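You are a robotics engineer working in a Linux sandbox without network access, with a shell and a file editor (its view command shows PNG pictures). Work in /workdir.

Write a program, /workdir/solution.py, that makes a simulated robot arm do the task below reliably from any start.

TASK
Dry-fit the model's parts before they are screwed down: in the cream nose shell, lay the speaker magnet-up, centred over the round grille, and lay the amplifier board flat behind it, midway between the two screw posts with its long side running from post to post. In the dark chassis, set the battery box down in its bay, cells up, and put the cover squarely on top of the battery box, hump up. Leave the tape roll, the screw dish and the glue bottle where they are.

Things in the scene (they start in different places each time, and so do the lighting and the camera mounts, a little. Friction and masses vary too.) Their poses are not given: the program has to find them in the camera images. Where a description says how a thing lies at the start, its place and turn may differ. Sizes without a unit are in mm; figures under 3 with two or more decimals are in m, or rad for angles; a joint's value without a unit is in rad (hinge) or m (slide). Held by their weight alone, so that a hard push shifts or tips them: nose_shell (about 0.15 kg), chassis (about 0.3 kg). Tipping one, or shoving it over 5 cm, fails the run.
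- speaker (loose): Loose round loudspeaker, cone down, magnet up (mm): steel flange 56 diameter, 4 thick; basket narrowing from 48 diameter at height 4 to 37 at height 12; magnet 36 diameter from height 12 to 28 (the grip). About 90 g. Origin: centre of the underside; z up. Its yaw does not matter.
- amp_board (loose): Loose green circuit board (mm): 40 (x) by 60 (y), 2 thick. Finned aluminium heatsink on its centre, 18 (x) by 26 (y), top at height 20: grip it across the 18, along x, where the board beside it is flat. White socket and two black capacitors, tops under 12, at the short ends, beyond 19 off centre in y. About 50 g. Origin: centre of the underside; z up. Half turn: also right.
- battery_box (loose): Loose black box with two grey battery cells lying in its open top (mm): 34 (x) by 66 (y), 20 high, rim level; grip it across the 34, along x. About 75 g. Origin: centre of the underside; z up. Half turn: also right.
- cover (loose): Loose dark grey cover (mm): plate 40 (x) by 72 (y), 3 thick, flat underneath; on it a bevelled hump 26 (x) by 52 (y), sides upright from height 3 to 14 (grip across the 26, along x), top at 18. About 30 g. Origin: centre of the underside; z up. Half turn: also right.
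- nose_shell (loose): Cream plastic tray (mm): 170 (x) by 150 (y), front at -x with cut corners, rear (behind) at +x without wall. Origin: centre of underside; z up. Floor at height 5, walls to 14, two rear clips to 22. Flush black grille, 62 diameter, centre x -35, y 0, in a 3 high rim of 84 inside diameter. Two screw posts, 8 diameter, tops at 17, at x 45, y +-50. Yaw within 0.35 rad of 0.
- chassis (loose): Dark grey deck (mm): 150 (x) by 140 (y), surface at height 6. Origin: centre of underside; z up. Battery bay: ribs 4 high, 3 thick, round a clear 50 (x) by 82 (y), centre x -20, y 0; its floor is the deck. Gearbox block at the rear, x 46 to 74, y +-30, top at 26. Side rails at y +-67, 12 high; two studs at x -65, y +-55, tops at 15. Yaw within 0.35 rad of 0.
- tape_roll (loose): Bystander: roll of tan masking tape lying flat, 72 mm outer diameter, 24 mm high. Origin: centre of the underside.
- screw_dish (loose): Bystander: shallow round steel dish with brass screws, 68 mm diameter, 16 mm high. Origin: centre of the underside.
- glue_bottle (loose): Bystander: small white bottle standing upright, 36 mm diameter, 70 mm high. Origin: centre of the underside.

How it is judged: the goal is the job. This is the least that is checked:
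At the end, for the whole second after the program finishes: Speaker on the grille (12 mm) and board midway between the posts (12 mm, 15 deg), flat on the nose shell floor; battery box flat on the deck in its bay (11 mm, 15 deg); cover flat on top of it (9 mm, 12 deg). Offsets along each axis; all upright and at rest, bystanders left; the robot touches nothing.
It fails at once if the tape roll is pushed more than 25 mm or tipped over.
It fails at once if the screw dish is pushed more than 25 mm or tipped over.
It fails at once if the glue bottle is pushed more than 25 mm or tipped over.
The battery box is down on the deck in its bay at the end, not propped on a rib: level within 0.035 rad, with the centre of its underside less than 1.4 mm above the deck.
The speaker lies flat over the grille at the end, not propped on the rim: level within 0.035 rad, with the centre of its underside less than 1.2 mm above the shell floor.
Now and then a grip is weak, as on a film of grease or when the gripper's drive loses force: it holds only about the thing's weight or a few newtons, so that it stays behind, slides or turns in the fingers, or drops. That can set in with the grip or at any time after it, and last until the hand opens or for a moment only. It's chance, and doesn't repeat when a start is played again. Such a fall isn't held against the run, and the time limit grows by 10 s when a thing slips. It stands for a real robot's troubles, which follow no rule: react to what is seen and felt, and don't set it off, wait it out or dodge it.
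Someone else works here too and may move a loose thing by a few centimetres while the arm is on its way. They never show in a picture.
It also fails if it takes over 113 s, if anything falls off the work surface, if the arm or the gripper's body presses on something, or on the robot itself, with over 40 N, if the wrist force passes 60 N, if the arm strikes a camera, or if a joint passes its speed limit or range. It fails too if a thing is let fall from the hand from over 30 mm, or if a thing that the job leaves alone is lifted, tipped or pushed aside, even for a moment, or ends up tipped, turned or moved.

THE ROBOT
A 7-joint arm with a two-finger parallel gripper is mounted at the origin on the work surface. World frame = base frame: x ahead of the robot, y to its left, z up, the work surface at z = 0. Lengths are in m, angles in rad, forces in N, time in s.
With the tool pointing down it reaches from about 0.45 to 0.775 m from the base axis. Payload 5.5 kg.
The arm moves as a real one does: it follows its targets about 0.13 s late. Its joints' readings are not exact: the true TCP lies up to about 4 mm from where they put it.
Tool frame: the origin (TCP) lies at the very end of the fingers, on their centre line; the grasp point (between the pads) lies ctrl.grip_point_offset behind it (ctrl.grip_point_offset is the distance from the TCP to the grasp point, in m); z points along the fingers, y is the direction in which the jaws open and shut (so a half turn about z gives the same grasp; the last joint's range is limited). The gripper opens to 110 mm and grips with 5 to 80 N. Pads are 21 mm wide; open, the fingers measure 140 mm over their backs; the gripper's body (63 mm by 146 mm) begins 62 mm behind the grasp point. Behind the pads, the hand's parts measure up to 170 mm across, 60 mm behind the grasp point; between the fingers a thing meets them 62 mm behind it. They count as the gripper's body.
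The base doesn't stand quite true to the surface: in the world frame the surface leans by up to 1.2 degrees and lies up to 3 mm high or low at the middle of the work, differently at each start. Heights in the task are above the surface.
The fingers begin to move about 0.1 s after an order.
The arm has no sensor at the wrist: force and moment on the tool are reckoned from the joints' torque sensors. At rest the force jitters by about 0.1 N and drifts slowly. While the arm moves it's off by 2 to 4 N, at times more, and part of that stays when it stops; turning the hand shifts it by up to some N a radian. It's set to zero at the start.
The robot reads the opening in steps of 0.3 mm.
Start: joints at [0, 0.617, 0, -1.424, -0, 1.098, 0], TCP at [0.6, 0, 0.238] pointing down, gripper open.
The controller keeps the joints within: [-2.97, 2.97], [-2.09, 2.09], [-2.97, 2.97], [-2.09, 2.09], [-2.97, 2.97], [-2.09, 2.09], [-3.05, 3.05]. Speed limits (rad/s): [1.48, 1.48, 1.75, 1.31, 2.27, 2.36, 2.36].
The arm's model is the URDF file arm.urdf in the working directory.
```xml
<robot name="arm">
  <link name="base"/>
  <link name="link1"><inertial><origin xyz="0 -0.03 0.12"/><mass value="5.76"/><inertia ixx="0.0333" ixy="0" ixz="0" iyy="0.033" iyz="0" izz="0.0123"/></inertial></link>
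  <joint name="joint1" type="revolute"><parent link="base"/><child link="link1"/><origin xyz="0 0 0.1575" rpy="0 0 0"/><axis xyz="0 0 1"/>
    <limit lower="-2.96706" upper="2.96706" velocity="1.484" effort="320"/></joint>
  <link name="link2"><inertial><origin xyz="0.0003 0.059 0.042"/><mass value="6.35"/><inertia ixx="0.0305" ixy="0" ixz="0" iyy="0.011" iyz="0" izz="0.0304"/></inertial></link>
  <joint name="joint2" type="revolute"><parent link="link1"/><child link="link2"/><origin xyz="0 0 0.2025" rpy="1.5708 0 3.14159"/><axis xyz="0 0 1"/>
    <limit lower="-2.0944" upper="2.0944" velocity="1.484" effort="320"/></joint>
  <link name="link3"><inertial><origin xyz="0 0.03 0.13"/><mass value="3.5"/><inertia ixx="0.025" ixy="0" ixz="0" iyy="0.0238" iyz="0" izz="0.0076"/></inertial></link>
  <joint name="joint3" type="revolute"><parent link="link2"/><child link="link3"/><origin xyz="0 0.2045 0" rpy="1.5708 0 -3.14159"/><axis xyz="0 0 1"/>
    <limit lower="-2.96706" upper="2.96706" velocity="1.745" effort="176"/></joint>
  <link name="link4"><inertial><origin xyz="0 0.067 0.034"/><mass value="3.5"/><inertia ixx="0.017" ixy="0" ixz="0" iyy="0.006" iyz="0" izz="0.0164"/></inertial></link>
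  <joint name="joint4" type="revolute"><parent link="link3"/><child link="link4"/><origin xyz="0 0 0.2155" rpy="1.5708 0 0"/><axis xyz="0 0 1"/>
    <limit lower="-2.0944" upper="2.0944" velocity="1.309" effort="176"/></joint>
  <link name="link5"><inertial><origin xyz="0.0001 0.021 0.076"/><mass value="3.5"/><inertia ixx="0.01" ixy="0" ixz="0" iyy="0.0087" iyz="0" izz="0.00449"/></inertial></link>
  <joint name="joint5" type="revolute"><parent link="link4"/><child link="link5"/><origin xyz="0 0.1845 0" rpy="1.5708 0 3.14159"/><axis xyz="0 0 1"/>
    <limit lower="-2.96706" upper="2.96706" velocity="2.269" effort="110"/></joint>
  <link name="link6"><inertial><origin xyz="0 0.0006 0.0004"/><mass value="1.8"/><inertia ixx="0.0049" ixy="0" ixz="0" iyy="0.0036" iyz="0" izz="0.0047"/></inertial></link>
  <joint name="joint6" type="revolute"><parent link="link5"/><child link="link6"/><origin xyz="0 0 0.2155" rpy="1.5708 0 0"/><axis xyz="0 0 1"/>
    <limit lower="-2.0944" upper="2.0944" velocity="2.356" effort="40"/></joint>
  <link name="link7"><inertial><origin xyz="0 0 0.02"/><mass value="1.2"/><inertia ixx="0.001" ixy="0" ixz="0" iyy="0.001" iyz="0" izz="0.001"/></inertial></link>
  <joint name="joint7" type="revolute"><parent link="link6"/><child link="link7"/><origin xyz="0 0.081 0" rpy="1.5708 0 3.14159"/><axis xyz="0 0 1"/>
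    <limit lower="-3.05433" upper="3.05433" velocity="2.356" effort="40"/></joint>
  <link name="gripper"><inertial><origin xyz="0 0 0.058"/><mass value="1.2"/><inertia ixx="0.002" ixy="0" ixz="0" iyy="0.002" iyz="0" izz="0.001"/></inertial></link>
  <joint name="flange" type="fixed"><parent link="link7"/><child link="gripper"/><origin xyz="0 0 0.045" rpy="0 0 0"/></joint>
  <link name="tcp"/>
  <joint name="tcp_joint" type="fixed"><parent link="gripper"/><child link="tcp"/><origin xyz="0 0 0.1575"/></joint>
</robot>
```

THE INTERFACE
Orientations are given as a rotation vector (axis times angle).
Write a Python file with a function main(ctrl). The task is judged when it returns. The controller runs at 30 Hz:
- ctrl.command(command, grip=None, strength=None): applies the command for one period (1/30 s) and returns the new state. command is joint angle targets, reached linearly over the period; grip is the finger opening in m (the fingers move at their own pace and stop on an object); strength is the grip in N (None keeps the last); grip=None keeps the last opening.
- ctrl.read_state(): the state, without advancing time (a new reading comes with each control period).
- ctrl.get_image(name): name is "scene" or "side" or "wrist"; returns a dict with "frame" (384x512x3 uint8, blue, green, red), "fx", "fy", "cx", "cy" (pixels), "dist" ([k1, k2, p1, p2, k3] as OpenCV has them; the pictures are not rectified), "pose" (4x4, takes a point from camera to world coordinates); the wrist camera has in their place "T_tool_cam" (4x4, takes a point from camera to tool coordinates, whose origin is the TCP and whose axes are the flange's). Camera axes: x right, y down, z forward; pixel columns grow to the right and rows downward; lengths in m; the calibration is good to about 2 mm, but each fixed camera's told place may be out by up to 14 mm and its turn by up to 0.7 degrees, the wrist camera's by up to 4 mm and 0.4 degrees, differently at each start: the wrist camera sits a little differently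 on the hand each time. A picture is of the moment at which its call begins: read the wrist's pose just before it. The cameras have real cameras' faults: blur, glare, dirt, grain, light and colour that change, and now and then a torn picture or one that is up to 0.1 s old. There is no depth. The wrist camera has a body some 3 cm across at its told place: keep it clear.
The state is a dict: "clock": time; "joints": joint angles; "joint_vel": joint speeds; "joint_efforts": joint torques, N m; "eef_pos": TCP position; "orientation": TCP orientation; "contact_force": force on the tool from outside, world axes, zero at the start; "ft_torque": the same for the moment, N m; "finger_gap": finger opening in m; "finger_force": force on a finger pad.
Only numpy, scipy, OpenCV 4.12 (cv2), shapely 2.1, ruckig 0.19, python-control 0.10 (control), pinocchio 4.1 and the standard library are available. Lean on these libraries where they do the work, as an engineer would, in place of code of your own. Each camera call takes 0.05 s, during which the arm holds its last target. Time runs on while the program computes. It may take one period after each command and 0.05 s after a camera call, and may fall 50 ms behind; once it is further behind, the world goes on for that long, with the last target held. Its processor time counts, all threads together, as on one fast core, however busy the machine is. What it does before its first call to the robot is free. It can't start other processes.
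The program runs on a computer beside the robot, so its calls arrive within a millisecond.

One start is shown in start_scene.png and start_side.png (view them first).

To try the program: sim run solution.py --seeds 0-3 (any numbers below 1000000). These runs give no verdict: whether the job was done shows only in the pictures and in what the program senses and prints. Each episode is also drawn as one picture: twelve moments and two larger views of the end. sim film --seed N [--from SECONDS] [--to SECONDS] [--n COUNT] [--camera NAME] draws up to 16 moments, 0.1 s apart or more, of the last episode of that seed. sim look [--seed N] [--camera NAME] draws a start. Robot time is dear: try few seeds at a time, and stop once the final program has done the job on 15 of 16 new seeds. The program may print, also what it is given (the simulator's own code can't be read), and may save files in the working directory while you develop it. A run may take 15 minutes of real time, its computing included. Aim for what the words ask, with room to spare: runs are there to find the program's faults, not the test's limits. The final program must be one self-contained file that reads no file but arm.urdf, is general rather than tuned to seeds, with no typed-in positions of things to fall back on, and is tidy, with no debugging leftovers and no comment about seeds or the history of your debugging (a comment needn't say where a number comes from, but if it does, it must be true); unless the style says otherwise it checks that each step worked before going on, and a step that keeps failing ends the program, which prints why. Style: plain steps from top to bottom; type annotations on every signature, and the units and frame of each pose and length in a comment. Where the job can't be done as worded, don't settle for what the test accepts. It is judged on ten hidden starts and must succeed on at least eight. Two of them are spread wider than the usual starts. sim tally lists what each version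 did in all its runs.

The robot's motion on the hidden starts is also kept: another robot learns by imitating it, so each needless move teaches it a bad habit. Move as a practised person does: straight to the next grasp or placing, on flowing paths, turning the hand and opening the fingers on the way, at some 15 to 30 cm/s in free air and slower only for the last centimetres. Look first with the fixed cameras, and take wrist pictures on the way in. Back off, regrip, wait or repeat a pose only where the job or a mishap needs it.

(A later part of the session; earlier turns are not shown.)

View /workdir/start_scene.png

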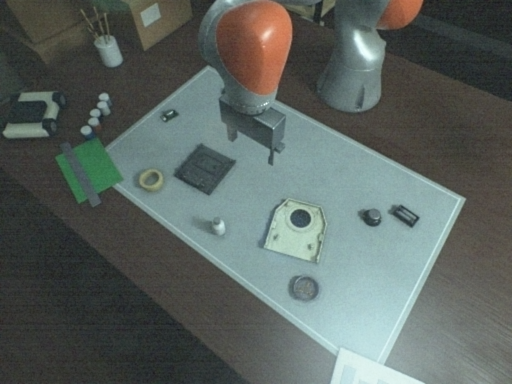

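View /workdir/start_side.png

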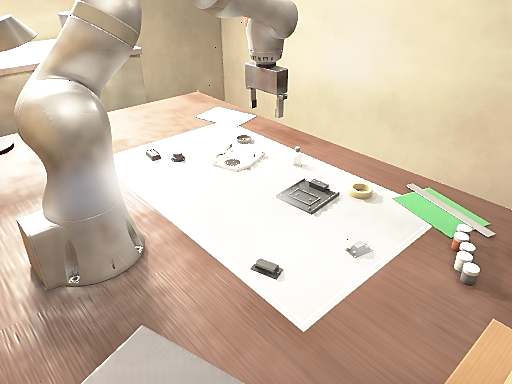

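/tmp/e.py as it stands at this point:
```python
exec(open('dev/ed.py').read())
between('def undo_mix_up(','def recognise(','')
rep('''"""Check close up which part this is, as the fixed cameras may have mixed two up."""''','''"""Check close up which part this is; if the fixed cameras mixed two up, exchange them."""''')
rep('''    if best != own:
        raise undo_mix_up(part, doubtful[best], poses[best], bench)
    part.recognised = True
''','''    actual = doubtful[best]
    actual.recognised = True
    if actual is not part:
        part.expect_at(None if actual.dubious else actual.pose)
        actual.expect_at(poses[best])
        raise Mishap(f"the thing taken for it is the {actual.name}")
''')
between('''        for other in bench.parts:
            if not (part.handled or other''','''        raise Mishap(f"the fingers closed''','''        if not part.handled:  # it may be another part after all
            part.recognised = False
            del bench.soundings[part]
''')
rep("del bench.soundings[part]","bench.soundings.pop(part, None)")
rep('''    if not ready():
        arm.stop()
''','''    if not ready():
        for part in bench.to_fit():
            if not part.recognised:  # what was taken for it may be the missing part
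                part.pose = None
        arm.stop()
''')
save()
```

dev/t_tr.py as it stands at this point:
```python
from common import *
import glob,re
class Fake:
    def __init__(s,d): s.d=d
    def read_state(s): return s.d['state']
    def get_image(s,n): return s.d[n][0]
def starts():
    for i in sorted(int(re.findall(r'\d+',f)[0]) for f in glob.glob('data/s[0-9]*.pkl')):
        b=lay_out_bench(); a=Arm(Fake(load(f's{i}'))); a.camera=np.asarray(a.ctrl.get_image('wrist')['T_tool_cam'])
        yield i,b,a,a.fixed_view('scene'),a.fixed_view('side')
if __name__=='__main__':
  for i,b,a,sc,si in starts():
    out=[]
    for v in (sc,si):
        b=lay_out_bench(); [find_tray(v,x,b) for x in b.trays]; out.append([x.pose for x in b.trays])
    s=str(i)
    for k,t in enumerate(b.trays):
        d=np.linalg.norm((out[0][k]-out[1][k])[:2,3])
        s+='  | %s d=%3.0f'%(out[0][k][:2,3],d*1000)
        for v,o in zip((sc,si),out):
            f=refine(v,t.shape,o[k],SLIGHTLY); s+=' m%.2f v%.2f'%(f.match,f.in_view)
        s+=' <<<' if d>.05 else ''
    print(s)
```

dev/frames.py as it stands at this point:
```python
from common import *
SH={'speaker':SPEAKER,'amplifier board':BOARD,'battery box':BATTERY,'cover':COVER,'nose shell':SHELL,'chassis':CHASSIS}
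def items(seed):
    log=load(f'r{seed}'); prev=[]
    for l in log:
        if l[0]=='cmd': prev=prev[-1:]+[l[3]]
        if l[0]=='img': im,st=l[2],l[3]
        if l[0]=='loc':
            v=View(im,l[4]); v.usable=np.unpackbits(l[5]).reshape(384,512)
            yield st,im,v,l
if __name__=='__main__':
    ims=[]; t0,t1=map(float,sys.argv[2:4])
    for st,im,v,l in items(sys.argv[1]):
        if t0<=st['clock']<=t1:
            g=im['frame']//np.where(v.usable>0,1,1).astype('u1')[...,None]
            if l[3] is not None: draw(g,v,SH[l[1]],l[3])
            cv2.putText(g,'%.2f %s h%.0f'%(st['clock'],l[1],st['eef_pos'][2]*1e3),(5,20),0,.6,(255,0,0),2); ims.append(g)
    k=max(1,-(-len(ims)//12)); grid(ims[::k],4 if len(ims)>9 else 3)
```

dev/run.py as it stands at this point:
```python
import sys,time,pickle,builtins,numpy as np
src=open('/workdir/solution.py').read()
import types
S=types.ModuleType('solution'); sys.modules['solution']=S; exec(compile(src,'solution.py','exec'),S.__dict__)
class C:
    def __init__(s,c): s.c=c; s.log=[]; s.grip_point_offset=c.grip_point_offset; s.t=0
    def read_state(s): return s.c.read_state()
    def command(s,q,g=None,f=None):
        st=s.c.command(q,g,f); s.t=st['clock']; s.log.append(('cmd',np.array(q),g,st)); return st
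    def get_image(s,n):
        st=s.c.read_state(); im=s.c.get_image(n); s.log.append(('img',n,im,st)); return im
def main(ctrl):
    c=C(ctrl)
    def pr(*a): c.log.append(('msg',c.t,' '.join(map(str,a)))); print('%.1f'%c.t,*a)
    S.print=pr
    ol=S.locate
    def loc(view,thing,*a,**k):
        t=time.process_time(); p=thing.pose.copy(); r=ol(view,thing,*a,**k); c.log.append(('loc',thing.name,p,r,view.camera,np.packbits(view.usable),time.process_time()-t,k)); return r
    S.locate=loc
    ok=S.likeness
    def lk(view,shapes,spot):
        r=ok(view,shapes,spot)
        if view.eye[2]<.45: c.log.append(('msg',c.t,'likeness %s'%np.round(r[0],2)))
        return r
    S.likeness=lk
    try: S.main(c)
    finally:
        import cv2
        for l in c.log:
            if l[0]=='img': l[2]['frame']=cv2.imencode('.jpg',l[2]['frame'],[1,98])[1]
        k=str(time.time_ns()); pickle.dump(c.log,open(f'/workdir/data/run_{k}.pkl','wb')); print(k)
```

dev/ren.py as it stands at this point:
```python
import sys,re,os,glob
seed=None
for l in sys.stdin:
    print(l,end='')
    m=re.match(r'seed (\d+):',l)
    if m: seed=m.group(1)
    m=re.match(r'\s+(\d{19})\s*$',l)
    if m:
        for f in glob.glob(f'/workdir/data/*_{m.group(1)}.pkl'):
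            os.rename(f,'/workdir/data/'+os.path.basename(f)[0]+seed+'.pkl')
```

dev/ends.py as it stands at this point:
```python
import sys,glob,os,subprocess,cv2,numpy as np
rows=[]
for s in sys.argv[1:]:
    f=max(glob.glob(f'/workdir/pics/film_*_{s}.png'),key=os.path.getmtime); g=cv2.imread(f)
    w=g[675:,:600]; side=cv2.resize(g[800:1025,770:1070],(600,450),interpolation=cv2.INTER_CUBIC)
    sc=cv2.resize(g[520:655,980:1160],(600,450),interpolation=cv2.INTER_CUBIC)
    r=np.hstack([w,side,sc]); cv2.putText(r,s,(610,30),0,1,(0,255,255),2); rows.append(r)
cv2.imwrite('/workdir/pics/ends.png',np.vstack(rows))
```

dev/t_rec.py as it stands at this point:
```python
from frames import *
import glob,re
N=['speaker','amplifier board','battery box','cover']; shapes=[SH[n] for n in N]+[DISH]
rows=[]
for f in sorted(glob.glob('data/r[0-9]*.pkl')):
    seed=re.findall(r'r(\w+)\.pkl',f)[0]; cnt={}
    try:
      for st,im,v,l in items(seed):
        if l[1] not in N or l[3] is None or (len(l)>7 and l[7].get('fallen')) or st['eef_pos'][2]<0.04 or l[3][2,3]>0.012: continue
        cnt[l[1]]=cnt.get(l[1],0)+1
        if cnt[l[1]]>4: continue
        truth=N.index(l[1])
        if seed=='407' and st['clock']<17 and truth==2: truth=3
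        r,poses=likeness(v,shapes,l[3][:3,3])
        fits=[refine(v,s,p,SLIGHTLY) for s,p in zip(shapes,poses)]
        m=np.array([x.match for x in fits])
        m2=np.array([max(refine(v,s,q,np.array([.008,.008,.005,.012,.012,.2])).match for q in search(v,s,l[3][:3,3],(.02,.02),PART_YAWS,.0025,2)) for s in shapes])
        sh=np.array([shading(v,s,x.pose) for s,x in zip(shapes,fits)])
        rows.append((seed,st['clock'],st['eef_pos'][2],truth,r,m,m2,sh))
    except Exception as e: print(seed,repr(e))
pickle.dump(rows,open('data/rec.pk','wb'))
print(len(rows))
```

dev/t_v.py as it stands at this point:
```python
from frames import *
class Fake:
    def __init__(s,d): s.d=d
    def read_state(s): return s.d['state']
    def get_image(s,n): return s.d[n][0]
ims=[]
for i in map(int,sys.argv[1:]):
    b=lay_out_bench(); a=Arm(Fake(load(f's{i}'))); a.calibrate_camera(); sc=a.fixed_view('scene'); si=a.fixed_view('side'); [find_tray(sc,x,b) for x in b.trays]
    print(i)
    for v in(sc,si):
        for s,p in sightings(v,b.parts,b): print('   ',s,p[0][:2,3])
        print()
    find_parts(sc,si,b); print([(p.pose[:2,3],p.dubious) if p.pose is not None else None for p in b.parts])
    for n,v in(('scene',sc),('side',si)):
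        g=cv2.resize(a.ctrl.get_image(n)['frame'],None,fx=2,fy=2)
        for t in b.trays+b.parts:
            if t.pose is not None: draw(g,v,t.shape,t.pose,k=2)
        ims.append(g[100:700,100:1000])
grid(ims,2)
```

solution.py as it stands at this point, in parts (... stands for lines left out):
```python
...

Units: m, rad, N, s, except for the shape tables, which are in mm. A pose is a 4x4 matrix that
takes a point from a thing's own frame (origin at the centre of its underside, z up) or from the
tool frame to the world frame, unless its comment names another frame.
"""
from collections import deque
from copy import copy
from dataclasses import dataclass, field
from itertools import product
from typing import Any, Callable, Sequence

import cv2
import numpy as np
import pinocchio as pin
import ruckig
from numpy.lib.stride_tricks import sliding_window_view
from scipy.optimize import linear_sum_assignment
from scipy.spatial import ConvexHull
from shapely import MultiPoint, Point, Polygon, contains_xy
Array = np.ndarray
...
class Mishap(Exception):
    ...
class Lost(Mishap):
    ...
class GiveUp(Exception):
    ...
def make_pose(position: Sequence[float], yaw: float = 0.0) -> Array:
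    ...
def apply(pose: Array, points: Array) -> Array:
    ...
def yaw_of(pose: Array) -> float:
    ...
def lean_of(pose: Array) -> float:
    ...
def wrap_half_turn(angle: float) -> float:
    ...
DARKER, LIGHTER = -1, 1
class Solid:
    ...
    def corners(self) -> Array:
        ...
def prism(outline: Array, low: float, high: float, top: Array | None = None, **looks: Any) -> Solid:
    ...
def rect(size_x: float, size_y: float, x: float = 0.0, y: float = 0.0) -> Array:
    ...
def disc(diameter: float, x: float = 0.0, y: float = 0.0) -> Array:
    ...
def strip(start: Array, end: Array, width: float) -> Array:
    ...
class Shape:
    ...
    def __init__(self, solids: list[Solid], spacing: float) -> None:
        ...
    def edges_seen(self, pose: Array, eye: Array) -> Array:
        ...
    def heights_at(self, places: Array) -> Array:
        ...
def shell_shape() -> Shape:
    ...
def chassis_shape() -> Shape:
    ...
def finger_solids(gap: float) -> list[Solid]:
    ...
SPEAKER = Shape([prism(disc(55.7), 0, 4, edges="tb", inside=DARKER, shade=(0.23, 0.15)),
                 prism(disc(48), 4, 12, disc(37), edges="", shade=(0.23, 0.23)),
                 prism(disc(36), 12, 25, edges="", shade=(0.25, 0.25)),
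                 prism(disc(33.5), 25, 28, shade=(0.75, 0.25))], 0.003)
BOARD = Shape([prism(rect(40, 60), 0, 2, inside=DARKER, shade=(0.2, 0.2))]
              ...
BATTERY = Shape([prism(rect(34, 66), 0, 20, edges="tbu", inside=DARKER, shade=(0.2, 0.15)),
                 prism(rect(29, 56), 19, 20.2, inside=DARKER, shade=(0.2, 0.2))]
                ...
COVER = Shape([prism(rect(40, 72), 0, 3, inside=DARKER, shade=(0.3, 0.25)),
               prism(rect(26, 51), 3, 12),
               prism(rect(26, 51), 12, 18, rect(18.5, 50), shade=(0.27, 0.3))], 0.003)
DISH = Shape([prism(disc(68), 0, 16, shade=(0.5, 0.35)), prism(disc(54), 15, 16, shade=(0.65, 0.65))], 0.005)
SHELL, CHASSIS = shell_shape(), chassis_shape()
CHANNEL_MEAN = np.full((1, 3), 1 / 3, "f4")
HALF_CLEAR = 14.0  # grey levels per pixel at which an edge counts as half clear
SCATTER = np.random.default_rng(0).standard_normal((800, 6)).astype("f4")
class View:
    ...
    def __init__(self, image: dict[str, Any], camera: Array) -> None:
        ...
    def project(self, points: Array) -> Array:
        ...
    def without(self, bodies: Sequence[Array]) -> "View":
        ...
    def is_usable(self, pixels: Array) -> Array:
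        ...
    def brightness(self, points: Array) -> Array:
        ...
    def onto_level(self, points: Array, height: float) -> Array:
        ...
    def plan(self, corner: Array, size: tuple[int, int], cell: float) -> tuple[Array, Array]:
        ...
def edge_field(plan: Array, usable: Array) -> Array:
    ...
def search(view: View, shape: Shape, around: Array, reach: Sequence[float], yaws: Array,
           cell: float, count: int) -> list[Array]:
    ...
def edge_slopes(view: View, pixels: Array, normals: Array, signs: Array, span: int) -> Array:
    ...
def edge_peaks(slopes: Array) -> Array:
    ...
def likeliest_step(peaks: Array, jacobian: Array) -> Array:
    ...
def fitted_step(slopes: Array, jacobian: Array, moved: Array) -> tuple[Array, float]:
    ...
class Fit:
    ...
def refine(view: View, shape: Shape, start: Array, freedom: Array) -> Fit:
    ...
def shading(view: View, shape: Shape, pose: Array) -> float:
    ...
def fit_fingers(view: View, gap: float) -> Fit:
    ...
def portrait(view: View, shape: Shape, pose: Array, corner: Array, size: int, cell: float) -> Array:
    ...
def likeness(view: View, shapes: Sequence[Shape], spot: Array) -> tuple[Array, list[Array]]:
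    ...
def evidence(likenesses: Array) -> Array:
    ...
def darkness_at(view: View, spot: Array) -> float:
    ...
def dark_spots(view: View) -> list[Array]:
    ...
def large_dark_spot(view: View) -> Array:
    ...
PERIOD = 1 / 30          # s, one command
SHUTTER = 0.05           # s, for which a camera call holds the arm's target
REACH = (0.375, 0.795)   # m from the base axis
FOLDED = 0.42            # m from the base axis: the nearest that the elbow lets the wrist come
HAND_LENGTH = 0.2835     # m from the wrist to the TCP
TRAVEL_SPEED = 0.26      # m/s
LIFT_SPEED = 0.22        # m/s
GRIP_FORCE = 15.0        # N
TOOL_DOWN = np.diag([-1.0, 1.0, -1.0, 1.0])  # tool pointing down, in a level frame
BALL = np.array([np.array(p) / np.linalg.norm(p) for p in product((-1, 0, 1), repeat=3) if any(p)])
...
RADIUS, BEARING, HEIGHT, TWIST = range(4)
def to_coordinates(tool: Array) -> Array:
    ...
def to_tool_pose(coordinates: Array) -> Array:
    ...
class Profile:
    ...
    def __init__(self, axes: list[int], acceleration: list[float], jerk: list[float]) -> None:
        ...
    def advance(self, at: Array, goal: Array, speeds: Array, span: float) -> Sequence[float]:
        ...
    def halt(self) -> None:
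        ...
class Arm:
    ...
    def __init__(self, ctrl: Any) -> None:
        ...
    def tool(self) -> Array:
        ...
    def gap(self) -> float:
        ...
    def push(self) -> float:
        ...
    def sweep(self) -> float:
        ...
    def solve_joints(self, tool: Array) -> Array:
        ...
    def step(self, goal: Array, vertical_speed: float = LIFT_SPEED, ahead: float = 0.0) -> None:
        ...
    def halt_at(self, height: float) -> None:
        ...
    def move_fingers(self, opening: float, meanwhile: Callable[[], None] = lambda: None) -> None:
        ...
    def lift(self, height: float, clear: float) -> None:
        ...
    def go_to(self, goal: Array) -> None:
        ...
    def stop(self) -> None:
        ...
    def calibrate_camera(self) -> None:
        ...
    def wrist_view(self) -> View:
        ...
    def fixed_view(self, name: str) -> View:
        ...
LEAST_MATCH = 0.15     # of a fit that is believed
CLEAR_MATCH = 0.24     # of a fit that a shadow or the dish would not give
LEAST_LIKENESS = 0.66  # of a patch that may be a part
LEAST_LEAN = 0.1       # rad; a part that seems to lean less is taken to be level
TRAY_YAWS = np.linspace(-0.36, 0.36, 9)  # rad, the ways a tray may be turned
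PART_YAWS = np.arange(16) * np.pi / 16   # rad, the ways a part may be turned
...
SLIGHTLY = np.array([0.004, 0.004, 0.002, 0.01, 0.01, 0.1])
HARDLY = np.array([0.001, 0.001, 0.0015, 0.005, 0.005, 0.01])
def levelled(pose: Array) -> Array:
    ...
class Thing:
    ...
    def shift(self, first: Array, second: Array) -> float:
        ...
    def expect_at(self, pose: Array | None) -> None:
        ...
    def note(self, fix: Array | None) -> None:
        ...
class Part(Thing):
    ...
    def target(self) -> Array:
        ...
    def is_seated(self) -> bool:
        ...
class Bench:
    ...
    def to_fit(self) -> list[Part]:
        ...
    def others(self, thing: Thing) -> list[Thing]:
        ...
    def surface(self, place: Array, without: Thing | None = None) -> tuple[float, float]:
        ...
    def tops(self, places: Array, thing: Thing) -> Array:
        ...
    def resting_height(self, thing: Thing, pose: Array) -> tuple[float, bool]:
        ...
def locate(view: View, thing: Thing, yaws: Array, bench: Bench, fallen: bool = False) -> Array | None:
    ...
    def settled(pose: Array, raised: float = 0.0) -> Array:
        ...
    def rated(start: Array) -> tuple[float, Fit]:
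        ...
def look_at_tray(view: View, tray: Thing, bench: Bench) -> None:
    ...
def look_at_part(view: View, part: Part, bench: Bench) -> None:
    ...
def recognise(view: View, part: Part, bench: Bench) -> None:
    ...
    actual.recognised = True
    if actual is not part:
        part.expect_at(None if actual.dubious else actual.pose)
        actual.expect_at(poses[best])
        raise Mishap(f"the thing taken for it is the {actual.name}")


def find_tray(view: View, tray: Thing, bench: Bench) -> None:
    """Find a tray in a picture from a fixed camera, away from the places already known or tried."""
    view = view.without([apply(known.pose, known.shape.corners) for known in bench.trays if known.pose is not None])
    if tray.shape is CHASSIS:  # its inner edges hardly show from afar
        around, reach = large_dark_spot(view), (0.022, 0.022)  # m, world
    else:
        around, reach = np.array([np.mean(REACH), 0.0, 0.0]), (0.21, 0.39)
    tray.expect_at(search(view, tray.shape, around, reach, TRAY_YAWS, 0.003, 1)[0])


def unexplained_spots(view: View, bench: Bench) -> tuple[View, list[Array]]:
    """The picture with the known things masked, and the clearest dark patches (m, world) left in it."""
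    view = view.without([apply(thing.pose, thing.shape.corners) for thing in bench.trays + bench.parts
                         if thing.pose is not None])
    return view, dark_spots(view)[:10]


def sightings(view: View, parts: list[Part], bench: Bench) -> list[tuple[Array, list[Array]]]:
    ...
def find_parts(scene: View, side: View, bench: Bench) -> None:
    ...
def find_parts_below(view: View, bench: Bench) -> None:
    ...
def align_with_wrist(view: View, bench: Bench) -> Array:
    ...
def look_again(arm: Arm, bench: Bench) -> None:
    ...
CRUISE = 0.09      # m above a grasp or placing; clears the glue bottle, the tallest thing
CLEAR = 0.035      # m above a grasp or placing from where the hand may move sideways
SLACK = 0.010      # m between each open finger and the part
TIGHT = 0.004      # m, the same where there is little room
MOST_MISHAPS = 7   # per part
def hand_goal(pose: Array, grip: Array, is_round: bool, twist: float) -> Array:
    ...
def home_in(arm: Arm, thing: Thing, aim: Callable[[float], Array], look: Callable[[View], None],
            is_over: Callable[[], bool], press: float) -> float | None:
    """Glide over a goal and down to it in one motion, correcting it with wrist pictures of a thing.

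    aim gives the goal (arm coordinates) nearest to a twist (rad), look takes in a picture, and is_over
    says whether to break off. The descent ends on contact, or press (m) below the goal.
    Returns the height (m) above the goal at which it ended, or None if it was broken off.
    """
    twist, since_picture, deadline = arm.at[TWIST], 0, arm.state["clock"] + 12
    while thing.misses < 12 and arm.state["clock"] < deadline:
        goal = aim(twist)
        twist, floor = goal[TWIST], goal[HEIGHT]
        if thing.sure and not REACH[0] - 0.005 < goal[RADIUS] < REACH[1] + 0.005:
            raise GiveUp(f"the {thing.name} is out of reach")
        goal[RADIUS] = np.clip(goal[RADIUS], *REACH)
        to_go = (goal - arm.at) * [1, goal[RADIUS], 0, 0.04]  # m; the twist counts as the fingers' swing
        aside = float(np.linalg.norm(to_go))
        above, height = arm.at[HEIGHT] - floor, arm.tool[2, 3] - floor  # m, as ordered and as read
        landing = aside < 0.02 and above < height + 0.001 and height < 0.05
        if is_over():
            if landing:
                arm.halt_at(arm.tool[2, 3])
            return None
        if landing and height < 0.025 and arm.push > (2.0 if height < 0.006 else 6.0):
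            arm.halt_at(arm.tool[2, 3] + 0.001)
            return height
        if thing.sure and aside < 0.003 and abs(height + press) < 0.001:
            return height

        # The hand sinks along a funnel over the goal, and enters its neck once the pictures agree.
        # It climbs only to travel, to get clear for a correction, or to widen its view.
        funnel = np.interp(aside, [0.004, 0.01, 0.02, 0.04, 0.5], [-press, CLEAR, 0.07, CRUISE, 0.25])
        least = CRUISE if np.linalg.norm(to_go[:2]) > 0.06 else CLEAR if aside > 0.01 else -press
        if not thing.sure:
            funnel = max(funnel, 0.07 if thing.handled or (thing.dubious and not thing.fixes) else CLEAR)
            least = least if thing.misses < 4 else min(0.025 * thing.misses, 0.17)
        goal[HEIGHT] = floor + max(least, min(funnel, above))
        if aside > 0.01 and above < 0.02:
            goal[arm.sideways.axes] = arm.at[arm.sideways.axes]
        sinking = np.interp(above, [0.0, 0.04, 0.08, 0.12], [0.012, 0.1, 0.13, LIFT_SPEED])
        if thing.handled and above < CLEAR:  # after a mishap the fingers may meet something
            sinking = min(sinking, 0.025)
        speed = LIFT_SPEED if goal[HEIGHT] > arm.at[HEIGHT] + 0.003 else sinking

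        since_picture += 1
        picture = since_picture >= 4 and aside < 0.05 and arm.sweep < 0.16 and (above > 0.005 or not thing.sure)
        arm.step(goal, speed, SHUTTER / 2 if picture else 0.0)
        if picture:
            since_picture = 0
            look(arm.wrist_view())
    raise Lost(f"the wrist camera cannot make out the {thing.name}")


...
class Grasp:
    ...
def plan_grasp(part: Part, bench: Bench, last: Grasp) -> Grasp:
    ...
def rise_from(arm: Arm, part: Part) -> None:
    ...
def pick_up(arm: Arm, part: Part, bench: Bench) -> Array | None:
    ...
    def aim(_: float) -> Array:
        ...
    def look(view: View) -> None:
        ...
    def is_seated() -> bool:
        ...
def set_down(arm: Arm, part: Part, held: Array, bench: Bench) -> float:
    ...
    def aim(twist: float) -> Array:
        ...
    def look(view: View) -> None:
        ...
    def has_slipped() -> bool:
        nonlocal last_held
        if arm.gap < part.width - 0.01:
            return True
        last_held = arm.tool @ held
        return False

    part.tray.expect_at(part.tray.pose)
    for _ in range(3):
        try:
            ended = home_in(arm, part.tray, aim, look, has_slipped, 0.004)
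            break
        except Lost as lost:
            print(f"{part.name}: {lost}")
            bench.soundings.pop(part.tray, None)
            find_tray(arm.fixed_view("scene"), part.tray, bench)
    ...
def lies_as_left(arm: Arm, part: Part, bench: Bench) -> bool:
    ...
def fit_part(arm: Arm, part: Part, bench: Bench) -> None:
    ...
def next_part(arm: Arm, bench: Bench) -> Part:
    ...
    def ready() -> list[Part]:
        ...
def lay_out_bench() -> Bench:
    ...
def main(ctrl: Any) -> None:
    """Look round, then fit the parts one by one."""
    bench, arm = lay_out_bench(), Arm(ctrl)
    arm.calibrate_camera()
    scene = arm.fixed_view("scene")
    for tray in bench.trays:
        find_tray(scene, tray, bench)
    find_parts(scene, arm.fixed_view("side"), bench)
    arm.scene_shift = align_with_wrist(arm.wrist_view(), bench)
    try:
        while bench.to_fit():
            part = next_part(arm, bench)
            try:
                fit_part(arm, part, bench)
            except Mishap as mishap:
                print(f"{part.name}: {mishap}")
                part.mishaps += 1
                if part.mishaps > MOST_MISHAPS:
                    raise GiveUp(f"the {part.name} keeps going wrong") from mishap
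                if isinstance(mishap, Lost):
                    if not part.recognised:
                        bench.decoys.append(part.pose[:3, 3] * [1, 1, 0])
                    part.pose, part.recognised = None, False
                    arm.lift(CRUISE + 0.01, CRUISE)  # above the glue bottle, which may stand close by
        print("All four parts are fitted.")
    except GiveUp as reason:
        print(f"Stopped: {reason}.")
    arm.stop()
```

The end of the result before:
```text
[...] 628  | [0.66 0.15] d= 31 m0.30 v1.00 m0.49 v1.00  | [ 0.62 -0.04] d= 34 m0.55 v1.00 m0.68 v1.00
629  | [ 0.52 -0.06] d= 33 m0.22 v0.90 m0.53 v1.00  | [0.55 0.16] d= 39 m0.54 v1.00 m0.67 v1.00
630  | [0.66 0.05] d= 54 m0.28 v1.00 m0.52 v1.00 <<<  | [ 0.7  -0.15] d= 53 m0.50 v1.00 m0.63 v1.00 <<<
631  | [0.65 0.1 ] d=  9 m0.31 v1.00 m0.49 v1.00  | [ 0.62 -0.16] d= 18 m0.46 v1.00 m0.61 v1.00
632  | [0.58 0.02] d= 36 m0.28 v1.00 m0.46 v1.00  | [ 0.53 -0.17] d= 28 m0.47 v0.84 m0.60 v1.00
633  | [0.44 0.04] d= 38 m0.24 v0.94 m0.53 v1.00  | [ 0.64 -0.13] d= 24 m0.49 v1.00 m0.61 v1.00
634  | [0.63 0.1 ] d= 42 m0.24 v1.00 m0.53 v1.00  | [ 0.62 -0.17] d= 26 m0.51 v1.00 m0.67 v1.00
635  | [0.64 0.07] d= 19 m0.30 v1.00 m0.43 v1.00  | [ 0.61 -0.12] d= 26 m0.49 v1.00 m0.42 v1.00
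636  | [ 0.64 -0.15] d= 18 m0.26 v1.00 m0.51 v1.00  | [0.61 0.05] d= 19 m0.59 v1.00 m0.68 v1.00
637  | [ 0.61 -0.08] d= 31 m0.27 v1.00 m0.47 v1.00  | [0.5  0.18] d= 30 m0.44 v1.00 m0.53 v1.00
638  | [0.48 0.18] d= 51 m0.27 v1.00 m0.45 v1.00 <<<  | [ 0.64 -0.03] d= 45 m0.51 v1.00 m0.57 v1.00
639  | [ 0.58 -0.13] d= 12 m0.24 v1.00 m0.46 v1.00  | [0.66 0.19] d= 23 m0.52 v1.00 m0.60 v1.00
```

```bash
cd /workdir; export OMP_NUM_THREADS=1 OPENBLAS_NUM_THREADS=1; cat > /tmp/e.py <<'E'
exec(open('dev/ed.py').read())
between('def find_tray(','def unexplained_spots(','''def sight_tray(view: View, tray: Thing, bench: Bench) -> Fit:
    """The likeliest pose of a tray in a fixed camera's picture, away from the places already known or tried."""
    view = view.without([apply(known.pose, known.shape.corners) for known in bench.trays if known.pose is not None])
    if tray.shape is CHASSIS:  # its inner edges hardly show from afar
        around, reach = large_dark_spot(view), (0.022, 0.022)  # m, world
    else:
        around, reach = np.array([np.mean(REACH), 0.0, 0.0]), (0.21, 0.39)
    pose = search(view, tray.shape, around, reach, TRAY_YAWS, 0.003, 1)[0]
    return replace(refine(view, tray.shape, pose, SLIGHTLY), pose=pose)


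def find_tray(scene: View, side: View, tray: Thing, bench: Bench) -> None:
    """Find a tray in the scene picture, unless the side one shows it much better somewhere else."""
    fit = sight_tray(scene, tray, bench)
    if fit.match < 0.35:  # the arm may be hiding it
        other = sight_tray(side, tray, bench)
        if other.match > 1.8 * fit.match and np.linalg.norm((other.pose - fit.pose)[:2, 3]) > 0.08:
            fit = other
    tray.expect_at(fit.pose)


''')
rep('import dataclass, field','import dataclass, field, replace')
rep('find_tray(arm.fixed_view("scene"), part.tray, bench)','find_tray(arm.fixed_view("scene"), arm.fixed_view("side"), part.tray, bench)')
rep('''    scene = arm.fixed_view("scene")
    for tray in bench.trays:
        find_tray(scene, tray, bench)
    find_parts(scene, arm.fixed_view("side"), bench)
''','''    scene, side = arm.fixed_view("scene"), arm.fixed_view("side")
    for tray in bench.trays:
        find_tray(scene, side, tray, bench)
    find_parts(scene, side, bench)
''')
rep('raise GiveUp(f"the {thing.name} is out of reach")','raise Lost(f"the {thing.name} seems to be out of reach")')
save()
E
python3 /tmp/e.py; sed -i 's/find_tray(sc,x,b)/find_tray(sc,si,x,b)/' dev/t_v.py dev/t_q.py
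cat > dev/t_cr.py <<'E'
from t_tr import *
ims=[]
for i,b,a,sc,si in starts():
    if i<500: continue
    t=time.process_time(); [find_tray(sc,si,x,b) for x in b.trays]; find_parts(sc,si,b); t=time.process_time()-t
    fr=a.ctrl.get_image('scene')['frame']; row=[]
    for x in b.trays+b.parts:
        if x.pose is None: g=np.zeros((110,110,3),'u1')
        else:
            n=96 if x in b.trays else 44
            g=cv2.resize(cv2.getRectSubPix(fr,(n,n),tuple(map(float,sc.project(x.pose[:3,3]+[0,0,.01])))),(110,110),interpolation=cv2.INTER_CUBIC)
            if x.dubious: cv2.rectangle(g,(0,0),(109,109),(0,0,255),3)
        row.append(g)
    g=np.hstack(row); cv2.putText(g,str(i),(2,16),0,.6,(255,0,0),2); ims.append(g)
print(t); grid(ims,3)
E
python3 dev/t_cr.py
cat > dev/t_tm.py <<'E'
from frames import *
import glob,re
M={'nose shell':[],'chassis':[]}
for f in sorted(glob.glob('data/r[0-9]*.pkl')):
    seed=re.findall(r'r(\w+)\.pkl',f)[0]
    if seed[-1]=='a' or seed in('0','3','4'): continue
    for st,im,v,l in items(seed):
        if l[1] in M and l[3] is not None: M[l[1]].append(refine(v,SH[l[1]],l[3],HARDLY).match)
for k,m in M.items(): print(k,len(m),np.percentile(m,[0,1,5,10,25,50]))
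E
python3 dev/t_tm.py
```

View /workdir/pics/r.png

```text
0.2637310500000005
nose shell 264 [0.17 0.18 0.21 0.26 0.37 0.45]
chassis 246 [0.15 0.16 0.17 0.2  0.25 0.3 ]
```

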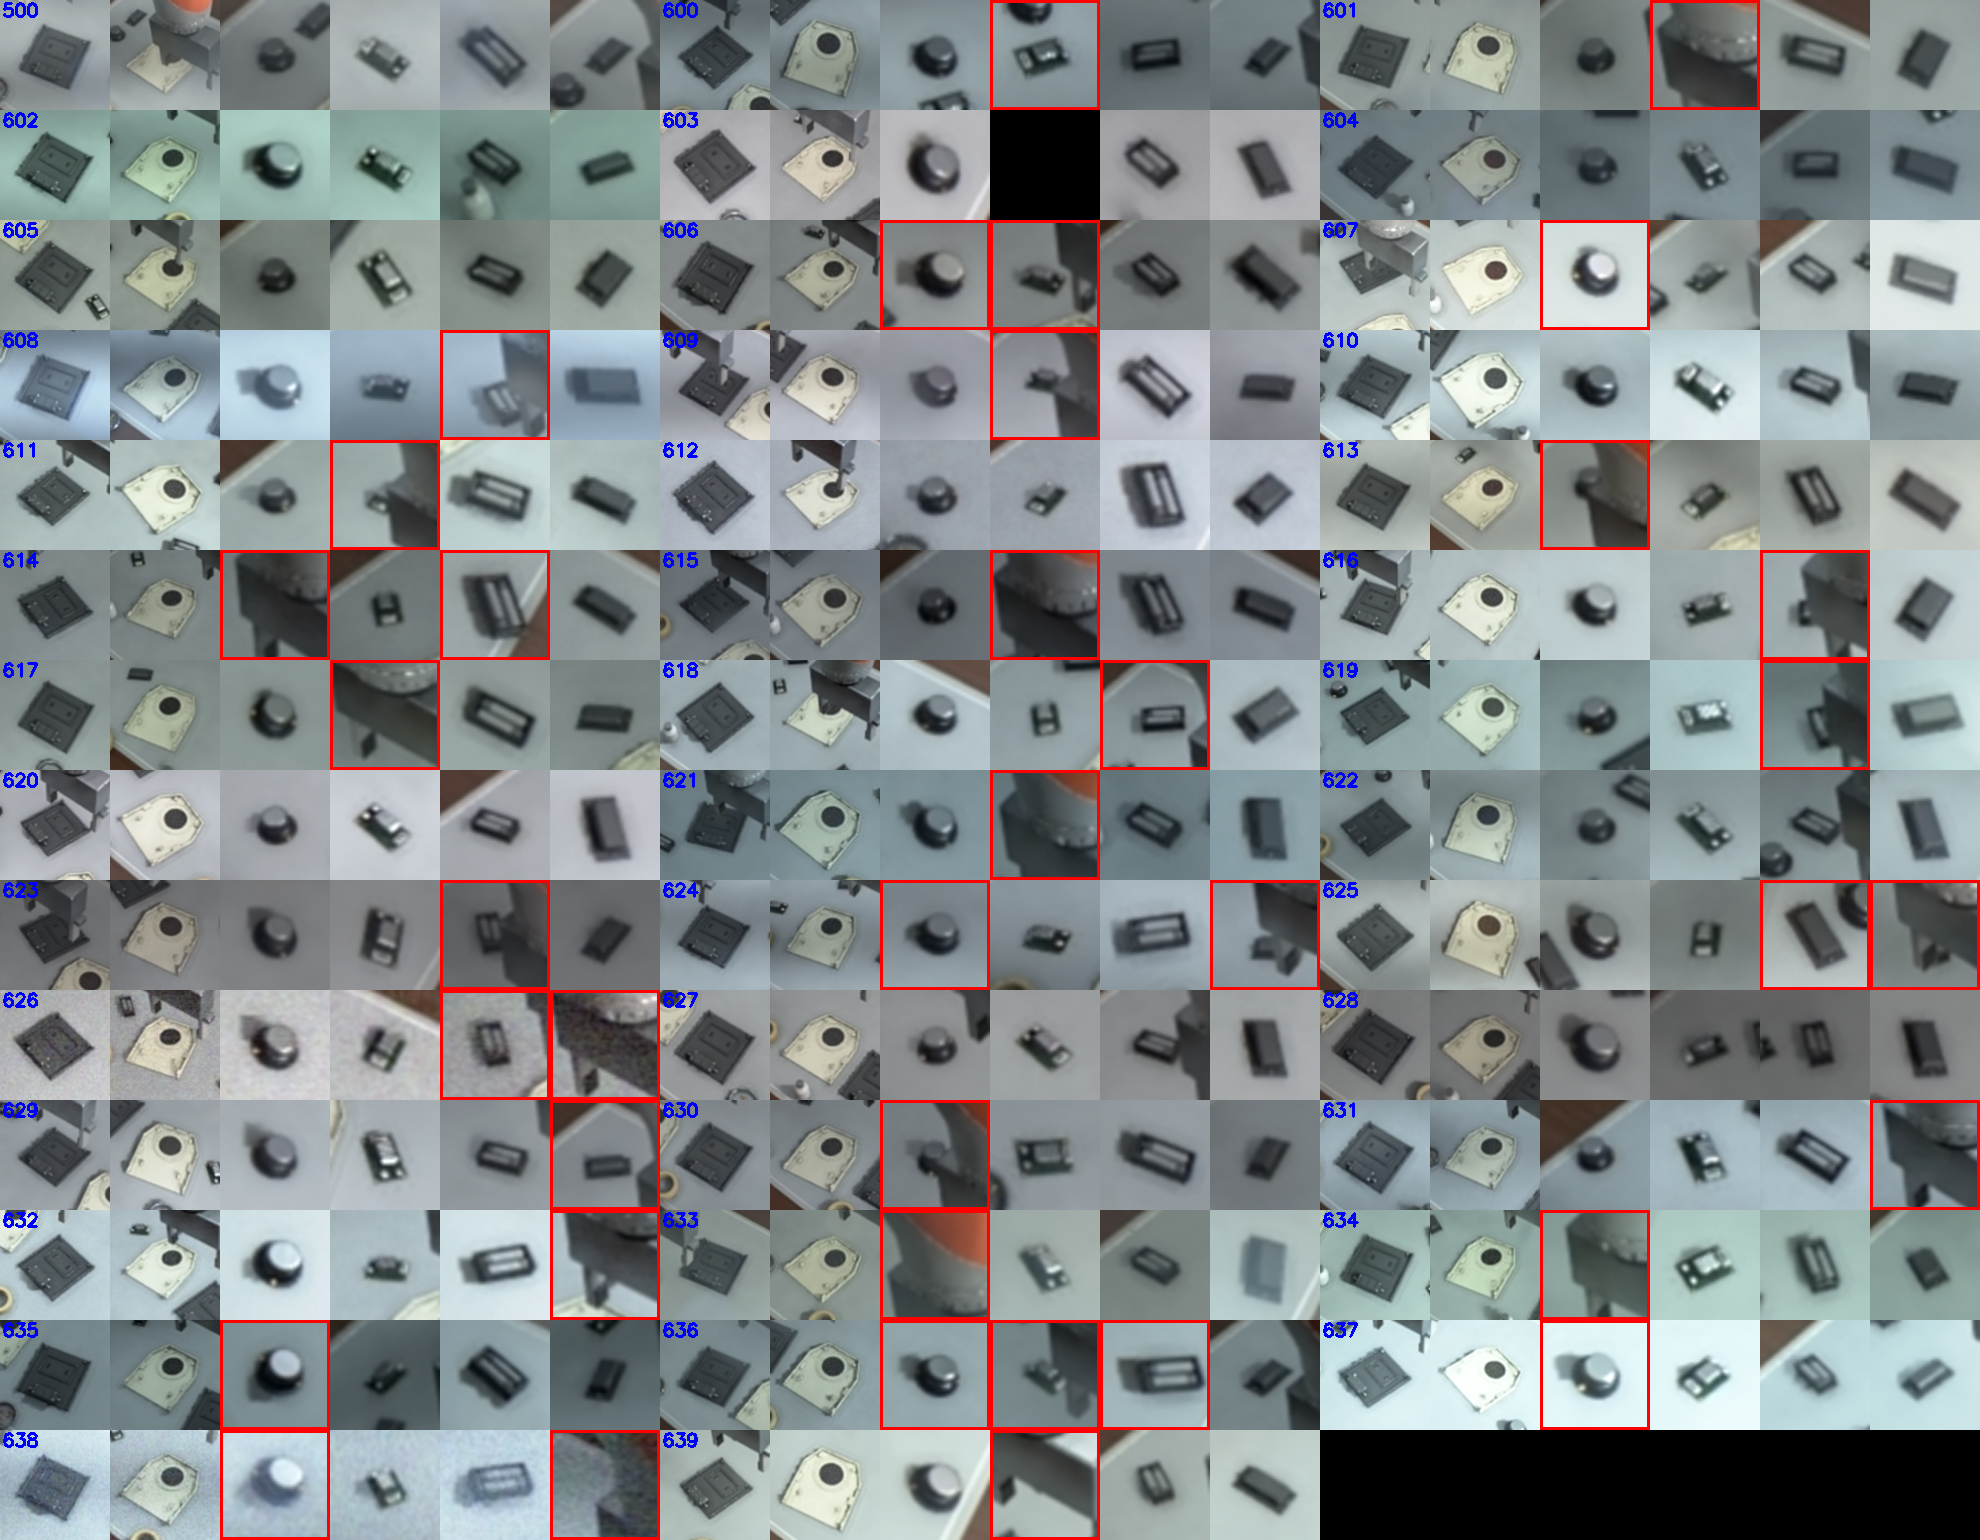

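```bash
cd /workdir; export OMP_NUM_THREADS=1 OPENBLAS_NUM_THREADS=1; for s in 500 603 607 625; do sim run dev/run.py --seeds $s | python3 dev/ren.py | grep -v -e drawn -e '^1 run'; done; python3 dev/ends.py 500 603 607 625; sim tally | tail -2
```

View /workdir/pics/ends.png

```text
seed 500: ran (31.09 s, 0.39 s of it while the program computed)
  peaks (forces smoothed over 0.04 s; joint_speed as a share of its limit): {'wrist_N': 23.62, 'joint_speed': 0.52}; upsets: ['speaker was moved 22 mm at 12.7 s']
  printed:
    6.4 battery box: seated
    14.5 amplifier board: seated
    21.0 speaker: seated
    28.8 cover: seated
    29.2 All four parts are fitted.
    1799229273013493895
seed 603: ran (29.75 s, 0.15 s of it while the program computed)
  peaks (forces smoothed over 0.04 s; joint_speed as a share of its limit): {'wrist_N': 23.89, 'joint_speed': 0.59}
  printed:
    7.3 battery box: seated
    13.5 cover: seated
    21.3 speaker: seated
    27.5 amplifier board: seated
    27.9 All four parts are fitted.
    1799229322478776487
seed 607: ran (35.77 s, 0.17 s of it while the program computed)
  peaks (forces smoothed over 0.04 s; joint_speed as a share of its limit): {'wrist_N': 17.78, 'joint_speed': 0.48}; upsets: ['speaker was moved 21 mm at 9.6 s']
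  printed:
    8.2 amplifier board: seated
    16.2 speaker: seated
    24.0 battery box: seated
    33.5 cover: seated
    33.9 All four parts are fitted.
    1799229377155105668
seed 625: ran (32.47 s, 0.26 s of it while the program computed)
  peaks (forces smoothed over 0.04 s; joint_speed as a share of its limit): {'wrist_N': 18.43, 'joint_speed': 0.44}
  printed:
    8.2 amplifier board: seated
    14.6 speaker: seated
    22.1 battery box: seated
    30.3 cover: seated
    30.6 All four parts are fitted.
    1799229427681321286
version 18, solution.py: 4 runs, on seeds 500-503; peak wrist force 21 N, highest fall 0 mm, largest shift of a thing to be left alone 0 mm
The program as it stands hasn't run.
```

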